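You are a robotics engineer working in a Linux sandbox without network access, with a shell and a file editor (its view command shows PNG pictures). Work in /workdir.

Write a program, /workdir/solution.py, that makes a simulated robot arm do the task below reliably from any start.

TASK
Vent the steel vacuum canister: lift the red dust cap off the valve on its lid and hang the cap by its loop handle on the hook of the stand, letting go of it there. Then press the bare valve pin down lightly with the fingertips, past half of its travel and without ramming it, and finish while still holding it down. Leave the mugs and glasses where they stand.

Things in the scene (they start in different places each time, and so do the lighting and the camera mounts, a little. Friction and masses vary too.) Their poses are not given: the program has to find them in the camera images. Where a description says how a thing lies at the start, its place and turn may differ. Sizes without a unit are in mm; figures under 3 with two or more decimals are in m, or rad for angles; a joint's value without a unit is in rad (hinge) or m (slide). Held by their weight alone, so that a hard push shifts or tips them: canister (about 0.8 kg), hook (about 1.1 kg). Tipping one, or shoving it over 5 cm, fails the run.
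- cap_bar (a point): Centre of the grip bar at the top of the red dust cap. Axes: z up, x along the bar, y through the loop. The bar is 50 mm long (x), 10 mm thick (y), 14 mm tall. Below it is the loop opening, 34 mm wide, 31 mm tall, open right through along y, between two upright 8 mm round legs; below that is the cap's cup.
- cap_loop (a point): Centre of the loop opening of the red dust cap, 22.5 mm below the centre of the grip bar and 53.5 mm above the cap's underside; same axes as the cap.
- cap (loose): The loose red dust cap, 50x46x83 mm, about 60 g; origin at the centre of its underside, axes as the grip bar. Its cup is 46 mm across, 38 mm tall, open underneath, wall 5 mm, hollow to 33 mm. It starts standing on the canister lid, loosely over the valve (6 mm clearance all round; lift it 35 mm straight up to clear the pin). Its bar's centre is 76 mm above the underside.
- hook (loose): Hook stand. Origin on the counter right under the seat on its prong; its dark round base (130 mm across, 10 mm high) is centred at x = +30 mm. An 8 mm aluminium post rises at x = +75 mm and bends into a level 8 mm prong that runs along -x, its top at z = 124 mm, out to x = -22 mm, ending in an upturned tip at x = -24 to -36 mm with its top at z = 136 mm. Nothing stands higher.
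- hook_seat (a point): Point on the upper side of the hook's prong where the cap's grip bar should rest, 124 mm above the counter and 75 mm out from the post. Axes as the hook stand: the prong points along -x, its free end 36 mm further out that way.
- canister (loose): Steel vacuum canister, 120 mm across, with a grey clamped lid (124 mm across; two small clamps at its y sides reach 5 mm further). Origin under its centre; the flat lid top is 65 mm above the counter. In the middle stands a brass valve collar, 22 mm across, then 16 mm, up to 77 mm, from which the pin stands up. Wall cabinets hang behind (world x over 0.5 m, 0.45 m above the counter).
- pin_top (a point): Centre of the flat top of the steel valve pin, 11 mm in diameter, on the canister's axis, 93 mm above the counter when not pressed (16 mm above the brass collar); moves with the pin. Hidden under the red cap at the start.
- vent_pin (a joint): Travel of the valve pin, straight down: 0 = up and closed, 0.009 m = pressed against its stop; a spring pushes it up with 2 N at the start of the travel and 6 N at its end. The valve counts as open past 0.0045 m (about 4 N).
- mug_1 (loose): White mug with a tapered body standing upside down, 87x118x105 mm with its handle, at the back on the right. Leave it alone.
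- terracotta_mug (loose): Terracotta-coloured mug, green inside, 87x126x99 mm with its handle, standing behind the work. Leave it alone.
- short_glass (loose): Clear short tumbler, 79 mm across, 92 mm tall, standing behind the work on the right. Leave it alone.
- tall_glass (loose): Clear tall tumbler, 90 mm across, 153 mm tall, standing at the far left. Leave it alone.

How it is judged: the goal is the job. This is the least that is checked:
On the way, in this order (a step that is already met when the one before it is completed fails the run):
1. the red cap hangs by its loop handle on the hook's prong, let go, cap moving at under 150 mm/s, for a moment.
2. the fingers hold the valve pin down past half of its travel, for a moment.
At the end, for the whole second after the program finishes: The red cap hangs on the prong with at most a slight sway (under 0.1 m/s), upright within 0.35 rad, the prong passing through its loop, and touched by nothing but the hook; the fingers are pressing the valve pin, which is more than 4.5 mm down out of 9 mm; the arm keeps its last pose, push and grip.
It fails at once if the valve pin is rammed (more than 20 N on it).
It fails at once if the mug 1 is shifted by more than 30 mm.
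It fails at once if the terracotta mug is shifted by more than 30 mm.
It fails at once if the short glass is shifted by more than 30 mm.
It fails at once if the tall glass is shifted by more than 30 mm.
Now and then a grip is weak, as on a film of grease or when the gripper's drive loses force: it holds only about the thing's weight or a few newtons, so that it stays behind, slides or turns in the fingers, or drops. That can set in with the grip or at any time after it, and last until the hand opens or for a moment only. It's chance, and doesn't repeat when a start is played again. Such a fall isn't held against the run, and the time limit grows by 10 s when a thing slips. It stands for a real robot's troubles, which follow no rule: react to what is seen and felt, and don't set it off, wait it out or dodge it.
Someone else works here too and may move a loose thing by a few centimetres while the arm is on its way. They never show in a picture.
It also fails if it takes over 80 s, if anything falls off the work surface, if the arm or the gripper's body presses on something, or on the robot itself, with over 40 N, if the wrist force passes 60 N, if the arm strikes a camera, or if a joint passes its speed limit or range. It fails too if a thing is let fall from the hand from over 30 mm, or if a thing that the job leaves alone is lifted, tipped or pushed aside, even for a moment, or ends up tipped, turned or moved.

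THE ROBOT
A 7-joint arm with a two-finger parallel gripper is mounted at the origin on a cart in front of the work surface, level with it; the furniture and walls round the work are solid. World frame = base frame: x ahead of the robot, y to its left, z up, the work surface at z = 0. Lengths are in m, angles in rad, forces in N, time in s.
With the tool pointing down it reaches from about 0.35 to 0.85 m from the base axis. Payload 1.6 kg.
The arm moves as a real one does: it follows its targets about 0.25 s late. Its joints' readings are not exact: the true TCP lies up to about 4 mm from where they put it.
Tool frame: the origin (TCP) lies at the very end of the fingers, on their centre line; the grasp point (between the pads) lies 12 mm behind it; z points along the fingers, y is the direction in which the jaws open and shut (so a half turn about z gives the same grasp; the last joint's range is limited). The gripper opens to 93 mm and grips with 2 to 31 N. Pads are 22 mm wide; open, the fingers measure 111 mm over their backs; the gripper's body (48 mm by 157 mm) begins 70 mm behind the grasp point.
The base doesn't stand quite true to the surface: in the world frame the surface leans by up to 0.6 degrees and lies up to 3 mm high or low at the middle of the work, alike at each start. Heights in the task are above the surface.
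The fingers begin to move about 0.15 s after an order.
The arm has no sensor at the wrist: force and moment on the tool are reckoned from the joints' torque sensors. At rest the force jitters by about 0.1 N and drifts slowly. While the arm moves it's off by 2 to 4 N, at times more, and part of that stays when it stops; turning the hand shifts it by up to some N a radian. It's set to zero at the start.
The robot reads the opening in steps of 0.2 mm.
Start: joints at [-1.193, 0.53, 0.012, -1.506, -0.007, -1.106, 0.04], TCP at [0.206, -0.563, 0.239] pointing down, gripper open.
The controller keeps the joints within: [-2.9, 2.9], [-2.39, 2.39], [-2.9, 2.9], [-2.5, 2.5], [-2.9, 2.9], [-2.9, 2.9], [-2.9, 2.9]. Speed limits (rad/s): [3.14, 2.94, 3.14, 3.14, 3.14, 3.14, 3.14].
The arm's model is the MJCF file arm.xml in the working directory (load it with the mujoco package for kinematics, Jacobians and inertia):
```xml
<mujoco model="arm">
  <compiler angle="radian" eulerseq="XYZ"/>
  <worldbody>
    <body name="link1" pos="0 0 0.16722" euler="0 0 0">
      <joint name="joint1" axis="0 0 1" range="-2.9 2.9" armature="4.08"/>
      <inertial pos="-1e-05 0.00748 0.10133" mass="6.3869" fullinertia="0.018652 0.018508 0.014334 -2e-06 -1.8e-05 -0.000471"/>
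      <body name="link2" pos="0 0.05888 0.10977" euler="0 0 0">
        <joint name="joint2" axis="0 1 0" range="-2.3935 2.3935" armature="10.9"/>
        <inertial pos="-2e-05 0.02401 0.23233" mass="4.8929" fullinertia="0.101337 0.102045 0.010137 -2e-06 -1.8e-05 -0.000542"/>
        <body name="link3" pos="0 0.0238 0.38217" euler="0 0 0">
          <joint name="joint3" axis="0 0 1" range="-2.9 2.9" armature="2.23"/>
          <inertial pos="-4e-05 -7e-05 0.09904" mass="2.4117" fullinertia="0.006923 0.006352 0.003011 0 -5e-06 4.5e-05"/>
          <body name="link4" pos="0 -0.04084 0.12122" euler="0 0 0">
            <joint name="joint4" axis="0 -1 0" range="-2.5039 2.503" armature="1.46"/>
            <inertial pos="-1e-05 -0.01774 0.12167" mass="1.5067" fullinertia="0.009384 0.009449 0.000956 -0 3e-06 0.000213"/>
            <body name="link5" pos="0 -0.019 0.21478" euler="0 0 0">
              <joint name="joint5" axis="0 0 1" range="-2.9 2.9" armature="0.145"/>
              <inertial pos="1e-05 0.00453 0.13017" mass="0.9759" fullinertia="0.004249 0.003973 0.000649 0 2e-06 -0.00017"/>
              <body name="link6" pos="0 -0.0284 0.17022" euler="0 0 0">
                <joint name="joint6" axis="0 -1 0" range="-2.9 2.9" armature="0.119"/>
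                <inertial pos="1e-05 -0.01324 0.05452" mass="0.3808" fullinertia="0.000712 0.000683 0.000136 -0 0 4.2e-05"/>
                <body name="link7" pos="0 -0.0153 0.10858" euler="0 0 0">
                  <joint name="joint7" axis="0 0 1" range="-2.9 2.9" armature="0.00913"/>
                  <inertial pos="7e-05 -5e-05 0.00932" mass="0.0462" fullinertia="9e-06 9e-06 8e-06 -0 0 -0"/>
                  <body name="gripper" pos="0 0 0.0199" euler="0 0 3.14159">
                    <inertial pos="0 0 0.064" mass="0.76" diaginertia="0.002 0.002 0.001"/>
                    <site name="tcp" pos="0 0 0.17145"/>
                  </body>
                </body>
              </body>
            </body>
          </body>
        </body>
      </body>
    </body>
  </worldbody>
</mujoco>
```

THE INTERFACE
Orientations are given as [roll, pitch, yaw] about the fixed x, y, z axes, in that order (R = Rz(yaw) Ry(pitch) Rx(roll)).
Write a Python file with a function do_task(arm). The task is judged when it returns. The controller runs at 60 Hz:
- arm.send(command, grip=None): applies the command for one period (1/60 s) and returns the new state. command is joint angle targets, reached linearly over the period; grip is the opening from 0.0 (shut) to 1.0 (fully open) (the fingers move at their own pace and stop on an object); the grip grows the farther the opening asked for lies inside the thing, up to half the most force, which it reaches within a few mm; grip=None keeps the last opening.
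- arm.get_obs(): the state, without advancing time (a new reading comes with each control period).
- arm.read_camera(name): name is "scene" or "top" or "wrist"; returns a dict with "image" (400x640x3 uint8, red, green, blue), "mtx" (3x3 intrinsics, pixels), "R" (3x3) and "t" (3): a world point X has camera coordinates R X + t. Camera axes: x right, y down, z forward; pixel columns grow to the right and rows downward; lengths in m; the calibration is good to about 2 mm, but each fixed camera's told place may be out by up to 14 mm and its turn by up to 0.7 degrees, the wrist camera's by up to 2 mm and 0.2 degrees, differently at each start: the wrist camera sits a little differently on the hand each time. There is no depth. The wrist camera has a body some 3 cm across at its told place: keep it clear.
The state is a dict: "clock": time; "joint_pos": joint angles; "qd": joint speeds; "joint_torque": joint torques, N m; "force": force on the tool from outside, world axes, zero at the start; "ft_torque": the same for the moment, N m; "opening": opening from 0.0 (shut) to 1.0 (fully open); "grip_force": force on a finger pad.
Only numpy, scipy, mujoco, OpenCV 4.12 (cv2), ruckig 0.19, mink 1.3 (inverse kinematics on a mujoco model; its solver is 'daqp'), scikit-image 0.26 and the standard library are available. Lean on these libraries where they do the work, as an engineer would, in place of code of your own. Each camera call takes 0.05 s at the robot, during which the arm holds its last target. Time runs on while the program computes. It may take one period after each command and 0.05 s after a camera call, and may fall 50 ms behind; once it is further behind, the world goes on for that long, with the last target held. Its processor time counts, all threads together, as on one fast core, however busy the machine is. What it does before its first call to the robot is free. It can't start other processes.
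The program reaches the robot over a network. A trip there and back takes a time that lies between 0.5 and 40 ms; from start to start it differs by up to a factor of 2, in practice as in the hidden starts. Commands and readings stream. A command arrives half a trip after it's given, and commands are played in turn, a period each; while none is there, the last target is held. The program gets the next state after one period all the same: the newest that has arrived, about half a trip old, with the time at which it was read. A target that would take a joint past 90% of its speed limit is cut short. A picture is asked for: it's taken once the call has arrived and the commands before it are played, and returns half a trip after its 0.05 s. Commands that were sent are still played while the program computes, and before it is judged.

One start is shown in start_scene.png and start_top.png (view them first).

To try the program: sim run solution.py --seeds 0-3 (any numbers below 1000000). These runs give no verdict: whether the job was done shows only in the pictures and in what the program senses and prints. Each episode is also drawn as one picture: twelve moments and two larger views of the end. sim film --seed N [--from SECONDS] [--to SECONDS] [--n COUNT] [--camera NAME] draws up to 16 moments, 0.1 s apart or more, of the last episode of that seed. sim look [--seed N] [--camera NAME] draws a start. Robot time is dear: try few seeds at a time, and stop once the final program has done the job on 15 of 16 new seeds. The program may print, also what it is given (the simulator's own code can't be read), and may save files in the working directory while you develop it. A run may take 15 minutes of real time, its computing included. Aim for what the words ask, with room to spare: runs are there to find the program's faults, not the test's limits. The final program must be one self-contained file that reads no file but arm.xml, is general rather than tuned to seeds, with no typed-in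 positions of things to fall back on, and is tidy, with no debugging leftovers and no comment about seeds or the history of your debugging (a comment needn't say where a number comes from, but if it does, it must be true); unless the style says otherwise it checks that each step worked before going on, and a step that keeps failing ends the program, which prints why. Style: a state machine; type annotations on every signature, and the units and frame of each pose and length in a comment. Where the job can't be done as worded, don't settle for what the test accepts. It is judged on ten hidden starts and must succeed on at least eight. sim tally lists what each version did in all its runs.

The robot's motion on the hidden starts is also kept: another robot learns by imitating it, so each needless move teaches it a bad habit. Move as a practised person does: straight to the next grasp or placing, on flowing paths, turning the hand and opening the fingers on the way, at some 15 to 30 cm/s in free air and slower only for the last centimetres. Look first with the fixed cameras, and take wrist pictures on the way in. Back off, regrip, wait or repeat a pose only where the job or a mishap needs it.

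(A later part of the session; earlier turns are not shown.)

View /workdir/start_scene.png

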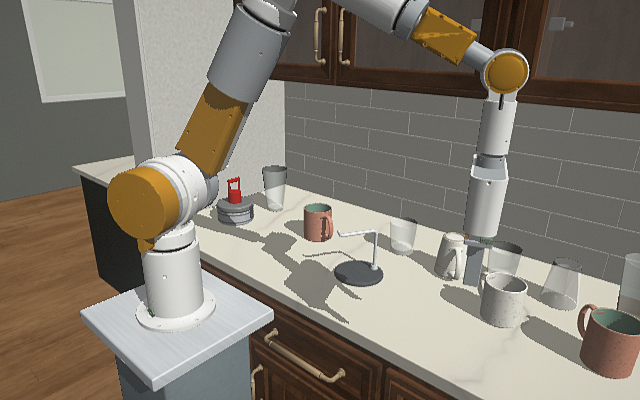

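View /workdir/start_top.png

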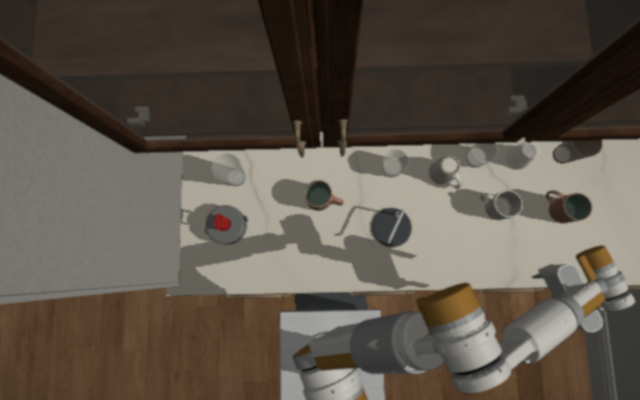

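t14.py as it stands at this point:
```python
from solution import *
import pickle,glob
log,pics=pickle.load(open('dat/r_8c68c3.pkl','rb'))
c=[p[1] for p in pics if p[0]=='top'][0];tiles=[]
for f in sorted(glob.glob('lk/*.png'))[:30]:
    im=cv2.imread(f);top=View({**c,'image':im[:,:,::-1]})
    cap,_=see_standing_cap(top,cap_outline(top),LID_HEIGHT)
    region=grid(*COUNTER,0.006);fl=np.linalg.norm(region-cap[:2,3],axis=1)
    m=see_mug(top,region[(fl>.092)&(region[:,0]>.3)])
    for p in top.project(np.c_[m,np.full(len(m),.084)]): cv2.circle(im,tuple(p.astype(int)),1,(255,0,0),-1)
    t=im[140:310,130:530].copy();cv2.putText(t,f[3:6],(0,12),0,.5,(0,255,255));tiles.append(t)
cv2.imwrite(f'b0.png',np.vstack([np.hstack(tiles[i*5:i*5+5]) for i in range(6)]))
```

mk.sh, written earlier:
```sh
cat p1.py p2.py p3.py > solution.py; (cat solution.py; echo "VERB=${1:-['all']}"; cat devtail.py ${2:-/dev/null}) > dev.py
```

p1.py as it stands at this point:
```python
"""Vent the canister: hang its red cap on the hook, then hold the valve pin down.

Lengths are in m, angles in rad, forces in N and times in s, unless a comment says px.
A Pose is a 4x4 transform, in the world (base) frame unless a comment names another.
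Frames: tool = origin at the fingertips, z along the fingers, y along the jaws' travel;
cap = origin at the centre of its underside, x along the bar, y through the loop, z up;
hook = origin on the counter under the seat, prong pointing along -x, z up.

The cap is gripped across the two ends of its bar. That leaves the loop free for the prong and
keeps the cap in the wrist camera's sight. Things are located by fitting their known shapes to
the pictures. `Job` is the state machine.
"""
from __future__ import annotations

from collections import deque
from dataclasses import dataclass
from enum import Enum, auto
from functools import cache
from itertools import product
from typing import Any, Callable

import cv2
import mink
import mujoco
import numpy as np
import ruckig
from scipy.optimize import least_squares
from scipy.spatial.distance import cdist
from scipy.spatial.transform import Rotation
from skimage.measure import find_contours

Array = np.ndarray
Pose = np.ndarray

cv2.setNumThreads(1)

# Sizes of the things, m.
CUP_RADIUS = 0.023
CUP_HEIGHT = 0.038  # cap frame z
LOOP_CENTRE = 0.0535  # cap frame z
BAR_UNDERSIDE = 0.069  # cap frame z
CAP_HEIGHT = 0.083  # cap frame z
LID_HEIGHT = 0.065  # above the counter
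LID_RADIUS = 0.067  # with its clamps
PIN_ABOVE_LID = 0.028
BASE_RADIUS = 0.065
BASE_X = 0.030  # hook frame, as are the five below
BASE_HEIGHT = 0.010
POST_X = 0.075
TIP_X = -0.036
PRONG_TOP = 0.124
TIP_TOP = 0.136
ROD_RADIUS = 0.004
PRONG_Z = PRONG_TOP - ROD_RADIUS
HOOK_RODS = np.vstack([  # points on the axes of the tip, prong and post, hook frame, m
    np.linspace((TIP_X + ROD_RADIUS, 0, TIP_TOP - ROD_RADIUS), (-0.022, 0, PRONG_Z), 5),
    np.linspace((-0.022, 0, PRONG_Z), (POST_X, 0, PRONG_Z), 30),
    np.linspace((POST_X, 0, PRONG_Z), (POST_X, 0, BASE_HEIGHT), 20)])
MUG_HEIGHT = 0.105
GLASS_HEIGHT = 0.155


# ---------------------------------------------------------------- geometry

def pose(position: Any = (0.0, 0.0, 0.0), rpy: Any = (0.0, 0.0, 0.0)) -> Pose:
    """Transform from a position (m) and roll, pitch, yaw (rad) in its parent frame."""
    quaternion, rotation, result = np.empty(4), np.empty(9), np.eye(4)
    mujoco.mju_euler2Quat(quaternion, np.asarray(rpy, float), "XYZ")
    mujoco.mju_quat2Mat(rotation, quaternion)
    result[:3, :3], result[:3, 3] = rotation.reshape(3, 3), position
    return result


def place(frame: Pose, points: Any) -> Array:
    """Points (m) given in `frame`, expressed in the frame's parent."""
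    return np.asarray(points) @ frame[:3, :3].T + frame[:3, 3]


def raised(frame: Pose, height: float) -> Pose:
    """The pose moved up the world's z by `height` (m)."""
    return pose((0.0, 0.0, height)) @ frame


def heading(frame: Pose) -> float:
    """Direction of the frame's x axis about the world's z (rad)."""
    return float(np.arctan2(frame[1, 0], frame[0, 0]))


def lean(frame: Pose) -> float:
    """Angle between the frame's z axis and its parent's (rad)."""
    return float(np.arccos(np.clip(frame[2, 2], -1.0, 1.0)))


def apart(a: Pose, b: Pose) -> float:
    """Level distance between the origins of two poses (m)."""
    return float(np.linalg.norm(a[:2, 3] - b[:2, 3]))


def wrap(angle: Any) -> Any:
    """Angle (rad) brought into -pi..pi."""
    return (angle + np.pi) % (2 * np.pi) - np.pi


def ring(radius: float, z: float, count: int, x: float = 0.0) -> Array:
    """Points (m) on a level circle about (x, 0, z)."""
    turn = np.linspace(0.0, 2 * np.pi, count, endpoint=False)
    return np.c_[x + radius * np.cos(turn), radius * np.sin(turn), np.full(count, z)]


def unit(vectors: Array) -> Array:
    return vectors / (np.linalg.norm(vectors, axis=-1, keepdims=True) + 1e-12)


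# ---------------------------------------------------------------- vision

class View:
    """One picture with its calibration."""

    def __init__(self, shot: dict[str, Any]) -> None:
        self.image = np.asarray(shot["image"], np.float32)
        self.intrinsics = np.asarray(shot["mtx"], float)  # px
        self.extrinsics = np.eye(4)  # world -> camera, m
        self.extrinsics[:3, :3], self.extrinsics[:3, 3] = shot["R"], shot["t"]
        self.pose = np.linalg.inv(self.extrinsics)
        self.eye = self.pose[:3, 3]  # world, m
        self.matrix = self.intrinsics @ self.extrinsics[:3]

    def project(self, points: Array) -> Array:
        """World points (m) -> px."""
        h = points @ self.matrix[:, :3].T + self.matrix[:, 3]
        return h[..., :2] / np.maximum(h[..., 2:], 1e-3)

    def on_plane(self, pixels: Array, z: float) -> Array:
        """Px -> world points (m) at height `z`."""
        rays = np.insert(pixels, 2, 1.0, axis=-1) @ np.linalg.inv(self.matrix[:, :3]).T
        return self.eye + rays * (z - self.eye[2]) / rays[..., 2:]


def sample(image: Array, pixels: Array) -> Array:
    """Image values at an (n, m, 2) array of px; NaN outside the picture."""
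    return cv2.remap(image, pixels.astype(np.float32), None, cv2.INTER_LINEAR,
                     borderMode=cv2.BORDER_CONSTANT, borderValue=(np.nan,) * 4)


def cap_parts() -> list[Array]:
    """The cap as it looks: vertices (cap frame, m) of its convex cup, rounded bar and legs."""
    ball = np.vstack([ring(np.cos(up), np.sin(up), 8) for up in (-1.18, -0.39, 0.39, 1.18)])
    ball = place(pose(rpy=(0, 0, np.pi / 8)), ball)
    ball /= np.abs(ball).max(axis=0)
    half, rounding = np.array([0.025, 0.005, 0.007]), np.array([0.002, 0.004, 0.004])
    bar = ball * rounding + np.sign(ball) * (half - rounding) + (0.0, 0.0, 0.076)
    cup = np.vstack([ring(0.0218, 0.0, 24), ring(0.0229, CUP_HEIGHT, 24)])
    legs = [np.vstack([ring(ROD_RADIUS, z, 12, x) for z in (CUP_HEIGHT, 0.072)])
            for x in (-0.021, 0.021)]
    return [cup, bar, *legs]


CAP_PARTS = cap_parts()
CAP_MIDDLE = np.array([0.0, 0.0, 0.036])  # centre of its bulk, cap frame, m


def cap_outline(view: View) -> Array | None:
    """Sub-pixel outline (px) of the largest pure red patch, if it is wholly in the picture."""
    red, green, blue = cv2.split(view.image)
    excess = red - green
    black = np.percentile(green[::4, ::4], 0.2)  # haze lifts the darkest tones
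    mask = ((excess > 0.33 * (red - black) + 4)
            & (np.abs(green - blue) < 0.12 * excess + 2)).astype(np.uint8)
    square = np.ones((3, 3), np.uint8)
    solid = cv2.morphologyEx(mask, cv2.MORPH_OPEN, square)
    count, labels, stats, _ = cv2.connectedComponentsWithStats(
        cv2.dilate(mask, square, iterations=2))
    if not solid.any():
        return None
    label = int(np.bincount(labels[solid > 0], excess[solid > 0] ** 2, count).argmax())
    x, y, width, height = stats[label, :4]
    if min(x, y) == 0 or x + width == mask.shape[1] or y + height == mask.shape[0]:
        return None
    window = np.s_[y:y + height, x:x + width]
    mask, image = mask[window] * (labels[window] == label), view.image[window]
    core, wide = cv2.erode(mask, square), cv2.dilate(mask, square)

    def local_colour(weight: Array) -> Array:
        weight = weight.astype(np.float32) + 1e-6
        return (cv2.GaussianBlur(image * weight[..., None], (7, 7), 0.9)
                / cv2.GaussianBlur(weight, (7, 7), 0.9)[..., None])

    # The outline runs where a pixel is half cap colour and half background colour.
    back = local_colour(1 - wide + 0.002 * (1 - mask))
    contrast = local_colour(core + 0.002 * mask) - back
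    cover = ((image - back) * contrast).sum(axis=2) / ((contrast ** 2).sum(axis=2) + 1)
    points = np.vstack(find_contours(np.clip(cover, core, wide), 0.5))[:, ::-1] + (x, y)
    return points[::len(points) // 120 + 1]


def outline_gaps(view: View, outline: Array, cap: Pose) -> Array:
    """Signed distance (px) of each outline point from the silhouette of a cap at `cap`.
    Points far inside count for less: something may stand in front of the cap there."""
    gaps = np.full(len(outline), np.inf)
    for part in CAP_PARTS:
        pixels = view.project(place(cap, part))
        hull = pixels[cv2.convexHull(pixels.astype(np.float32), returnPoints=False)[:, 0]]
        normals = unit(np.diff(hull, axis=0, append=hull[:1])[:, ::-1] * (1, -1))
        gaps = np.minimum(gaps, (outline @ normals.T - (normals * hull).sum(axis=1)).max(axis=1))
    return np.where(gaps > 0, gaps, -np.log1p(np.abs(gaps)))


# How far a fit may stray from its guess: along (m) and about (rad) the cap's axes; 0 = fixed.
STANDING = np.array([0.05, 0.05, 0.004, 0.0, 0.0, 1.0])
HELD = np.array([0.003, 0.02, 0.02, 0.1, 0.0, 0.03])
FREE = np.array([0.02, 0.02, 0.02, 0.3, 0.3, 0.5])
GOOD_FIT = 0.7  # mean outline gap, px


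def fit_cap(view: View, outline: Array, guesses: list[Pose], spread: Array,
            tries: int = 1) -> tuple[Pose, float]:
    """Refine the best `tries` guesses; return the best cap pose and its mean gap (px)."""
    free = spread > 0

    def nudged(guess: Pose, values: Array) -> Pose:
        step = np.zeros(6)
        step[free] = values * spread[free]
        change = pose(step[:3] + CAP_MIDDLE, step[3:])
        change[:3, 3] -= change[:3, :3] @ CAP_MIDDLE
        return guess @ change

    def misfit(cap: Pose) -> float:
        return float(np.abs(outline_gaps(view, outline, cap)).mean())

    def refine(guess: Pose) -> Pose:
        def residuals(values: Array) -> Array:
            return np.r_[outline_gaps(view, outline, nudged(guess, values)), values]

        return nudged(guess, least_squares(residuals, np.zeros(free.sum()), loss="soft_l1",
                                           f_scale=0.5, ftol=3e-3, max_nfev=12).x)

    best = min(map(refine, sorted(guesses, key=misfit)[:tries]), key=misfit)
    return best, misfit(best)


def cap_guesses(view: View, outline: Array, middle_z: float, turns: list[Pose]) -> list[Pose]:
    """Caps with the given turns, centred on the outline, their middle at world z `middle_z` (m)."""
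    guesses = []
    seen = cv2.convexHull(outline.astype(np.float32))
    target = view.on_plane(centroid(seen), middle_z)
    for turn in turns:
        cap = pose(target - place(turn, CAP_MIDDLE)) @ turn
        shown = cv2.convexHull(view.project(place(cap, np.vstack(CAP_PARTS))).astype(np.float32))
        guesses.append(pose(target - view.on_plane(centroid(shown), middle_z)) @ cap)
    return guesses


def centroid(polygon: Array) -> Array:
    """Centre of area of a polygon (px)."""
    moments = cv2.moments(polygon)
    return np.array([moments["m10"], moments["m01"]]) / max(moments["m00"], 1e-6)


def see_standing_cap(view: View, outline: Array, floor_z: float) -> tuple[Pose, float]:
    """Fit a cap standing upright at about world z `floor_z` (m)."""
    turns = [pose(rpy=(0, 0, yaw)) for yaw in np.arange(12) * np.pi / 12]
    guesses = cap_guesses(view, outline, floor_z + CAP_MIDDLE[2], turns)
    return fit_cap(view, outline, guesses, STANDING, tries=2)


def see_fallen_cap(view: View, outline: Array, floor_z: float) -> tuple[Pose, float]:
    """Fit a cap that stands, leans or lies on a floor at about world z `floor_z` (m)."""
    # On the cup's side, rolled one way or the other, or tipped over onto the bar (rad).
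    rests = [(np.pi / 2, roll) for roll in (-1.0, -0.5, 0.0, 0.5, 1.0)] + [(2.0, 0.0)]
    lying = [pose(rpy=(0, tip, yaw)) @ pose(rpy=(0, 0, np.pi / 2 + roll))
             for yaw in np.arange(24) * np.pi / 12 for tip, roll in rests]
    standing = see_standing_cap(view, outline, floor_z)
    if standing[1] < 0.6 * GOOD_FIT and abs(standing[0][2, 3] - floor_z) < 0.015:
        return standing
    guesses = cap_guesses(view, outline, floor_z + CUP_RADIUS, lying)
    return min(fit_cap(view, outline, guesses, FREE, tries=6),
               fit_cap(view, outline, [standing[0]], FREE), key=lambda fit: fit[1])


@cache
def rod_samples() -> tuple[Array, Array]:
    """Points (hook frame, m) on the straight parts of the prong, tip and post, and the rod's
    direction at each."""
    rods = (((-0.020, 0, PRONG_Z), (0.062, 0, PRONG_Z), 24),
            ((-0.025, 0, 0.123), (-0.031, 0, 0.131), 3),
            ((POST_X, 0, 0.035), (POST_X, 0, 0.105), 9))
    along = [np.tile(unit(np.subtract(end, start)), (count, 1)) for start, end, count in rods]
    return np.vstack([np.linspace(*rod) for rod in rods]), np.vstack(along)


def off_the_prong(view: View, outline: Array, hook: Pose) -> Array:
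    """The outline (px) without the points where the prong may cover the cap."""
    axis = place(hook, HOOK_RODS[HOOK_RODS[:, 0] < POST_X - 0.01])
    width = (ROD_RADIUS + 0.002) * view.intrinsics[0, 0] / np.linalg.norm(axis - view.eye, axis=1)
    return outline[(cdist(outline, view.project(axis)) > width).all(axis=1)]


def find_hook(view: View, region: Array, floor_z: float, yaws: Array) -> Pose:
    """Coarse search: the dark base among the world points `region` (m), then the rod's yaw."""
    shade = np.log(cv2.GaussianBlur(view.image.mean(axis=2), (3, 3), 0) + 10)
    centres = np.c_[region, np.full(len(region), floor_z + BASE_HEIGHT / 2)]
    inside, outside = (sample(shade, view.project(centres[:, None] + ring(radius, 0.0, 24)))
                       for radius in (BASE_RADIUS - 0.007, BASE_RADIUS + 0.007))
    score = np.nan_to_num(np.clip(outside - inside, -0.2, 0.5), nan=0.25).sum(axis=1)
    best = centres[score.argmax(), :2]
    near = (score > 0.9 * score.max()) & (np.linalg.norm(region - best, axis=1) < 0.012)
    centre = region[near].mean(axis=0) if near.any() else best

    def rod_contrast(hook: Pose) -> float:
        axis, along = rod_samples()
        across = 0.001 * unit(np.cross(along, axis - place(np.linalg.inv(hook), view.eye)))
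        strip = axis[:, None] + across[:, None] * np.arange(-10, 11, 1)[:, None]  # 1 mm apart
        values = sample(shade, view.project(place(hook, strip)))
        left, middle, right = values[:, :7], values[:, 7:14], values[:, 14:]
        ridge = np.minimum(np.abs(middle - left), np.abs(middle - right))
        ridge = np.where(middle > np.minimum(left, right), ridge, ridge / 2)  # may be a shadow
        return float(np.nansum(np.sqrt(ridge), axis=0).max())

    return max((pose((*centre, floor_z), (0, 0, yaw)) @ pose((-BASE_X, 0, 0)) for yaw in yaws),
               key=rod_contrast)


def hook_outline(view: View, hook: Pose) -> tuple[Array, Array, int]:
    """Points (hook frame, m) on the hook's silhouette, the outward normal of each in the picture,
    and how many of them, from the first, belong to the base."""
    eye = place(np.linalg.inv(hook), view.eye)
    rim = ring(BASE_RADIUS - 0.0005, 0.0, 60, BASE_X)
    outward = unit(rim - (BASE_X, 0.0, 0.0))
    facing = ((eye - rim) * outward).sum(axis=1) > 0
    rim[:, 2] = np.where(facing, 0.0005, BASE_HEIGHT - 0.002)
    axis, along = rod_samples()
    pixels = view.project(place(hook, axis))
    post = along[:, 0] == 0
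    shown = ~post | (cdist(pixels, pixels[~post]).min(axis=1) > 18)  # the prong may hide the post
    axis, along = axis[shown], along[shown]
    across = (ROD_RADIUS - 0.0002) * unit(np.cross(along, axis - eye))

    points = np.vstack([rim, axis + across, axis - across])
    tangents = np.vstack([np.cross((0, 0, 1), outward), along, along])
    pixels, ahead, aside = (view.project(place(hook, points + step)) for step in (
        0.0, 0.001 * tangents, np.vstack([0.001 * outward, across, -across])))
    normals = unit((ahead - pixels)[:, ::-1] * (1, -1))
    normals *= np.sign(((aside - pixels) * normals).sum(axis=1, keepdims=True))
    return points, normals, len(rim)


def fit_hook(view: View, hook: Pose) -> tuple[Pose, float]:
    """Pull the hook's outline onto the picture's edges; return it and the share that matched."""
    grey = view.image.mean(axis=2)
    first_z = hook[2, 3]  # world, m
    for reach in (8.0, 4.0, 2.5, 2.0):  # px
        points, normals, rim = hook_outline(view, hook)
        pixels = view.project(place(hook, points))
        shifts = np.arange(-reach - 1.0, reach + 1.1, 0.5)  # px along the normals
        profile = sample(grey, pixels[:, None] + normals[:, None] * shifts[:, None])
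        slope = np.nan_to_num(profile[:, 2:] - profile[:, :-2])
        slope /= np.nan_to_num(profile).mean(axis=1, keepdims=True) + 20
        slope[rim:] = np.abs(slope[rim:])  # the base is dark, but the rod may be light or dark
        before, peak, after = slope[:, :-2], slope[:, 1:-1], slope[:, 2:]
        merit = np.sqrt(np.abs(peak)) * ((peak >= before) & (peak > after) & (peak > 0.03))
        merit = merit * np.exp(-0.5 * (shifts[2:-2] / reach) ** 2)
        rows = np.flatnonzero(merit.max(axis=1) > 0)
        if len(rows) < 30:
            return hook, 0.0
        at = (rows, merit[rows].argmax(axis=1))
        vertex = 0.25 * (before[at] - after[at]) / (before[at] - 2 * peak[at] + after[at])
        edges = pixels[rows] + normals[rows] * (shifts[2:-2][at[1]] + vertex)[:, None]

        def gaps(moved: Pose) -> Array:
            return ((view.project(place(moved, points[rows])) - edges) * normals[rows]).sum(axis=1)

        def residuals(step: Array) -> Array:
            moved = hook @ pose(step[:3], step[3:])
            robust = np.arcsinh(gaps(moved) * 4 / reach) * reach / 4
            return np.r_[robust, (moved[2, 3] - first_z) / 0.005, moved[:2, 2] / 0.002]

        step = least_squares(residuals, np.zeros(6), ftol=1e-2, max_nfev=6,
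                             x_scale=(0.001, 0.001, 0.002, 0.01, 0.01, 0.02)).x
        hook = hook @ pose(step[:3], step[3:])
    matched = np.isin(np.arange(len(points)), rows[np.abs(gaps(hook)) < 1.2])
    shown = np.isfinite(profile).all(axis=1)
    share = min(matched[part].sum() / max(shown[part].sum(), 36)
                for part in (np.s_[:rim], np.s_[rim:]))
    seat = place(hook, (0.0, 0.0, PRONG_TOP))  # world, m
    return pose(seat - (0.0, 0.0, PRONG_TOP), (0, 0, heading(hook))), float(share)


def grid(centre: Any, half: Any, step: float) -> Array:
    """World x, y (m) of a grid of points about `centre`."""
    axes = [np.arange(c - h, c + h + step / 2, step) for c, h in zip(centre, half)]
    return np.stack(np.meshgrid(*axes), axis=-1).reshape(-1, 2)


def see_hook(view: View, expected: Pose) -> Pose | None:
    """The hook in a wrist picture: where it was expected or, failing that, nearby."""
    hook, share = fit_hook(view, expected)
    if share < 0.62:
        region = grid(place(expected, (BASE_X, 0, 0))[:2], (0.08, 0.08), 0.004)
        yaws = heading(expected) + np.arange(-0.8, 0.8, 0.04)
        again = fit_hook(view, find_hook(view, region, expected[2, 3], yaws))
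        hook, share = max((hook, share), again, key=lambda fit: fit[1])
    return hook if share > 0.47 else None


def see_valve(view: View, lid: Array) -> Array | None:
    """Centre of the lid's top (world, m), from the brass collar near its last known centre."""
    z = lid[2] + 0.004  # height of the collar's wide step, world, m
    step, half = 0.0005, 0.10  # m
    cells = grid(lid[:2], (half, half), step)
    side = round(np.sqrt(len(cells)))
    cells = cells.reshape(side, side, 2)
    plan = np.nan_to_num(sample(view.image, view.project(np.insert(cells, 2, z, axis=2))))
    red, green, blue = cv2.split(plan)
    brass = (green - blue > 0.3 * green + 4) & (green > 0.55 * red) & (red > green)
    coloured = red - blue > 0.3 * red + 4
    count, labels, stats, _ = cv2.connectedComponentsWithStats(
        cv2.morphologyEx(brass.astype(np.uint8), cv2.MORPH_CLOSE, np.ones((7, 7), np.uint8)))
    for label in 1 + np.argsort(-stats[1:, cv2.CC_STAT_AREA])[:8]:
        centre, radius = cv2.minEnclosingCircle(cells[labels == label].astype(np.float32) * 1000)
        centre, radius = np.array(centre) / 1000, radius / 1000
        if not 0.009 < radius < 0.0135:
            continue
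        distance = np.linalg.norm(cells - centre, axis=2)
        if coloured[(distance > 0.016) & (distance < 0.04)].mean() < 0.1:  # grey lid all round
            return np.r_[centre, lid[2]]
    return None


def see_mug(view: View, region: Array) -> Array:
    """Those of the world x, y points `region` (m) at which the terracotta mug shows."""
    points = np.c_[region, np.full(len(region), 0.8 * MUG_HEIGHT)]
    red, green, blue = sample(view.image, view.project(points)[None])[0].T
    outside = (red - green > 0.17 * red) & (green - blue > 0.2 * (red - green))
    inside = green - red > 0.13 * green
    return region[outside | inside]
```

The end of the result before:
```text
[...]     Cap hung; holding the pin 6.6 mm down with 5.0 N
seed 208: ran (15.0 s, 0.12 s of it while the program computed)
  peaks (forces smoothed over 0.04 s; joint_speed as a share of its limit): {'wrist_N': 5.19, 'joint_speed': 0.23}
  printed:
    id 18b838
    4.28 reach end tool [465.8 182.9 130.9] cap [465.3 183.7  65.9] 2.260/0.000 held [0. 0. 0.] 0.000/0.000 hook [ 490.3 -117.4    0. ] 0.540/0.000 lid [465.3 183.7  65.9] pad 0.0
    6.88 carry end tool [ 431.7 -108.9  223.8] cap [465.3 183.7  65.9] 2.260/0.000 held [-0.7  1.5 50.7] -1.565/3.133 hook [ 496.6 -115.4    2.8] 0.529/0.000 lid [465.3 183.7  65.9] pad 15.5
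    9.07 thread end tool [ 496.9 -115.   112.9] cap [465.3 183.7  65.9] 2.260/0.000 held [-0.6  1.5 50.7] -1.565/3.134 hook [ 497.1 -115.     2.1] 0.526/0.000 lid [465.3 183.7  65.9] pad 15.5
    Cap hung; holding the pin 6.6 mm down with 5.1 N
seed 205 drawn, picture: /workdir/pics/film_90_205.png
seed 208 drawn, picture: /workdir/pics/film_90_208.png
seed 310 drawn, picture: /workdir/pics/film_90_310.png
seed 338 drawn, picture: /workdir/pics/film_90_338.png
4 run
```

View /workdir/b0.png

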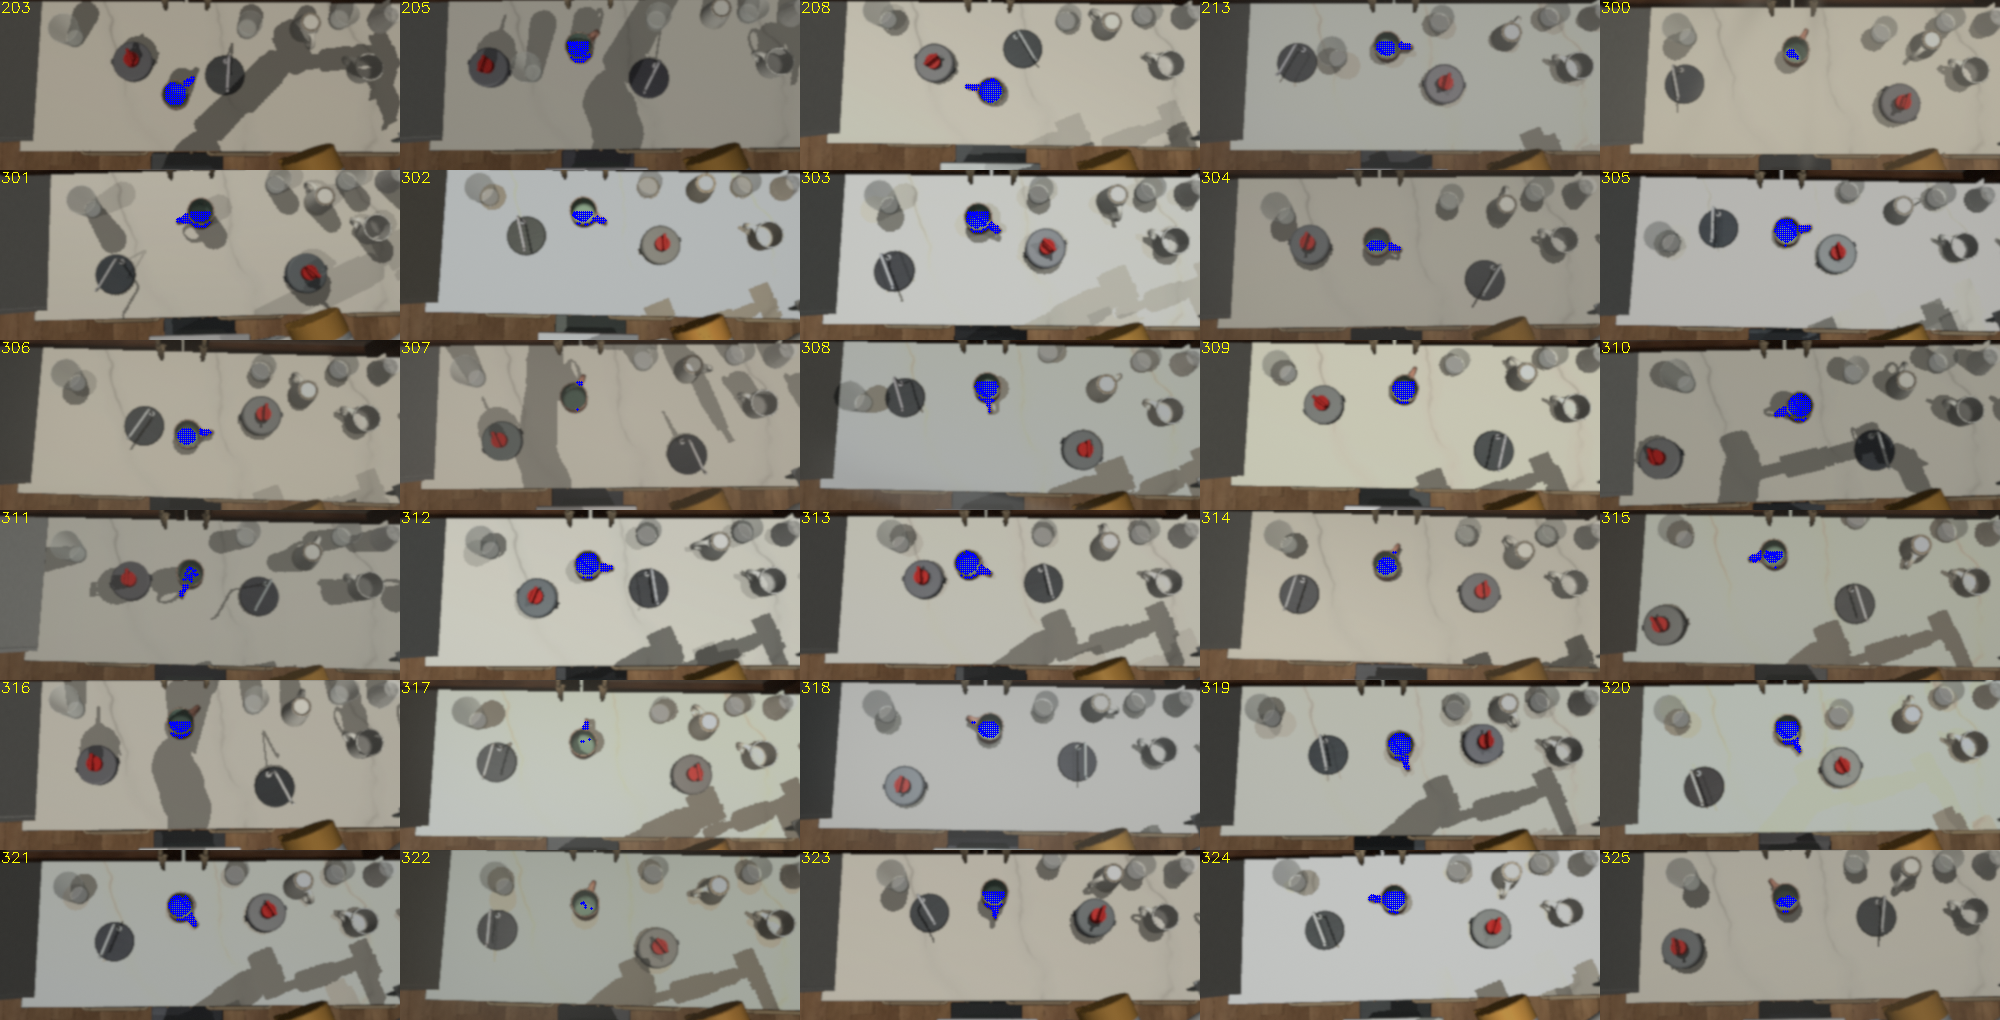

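```bash
cd /workdir && sed -i 's/green - red > 0.13 \* green/green - red > 0.09 * green/' p1.py && sh mk.sh "['reach','carry','thread']" && sed -i 's/\[:30\]/[15:45]/' t14.py && python t14.py
cat > em.py <<'E'
import cv2,sys,glob,os,numpy as np
rows=[]
for s in sys.argv[1:]:
    im=cv2.imread(max(glob.glob(f'pics/film_*_{s}.png'),key=os.path.getmtime))
    z=lambda a:cv2.resize(a,None,fx=300/a.shape[0],fy=300/a.shape[0],interpolation=cv2.INTER_CUBIC)
    r=np.hstack([z(im[0:225,0:300][70:190,80:280]),z(im[450:675,900:1200][70:190,80:280]),z(im[860:1020,230:430]),z(im[840:1020,700:1080])])
    cv2.putText(r,s,(0,20),0,.7,(0,255,255),2);rows.append(r)
cv2.imwrite('a.png',np.vstack(rows))
E
python em.py 205 338 310 208
```

View /workdir/a.png

View /workdir/b0.png

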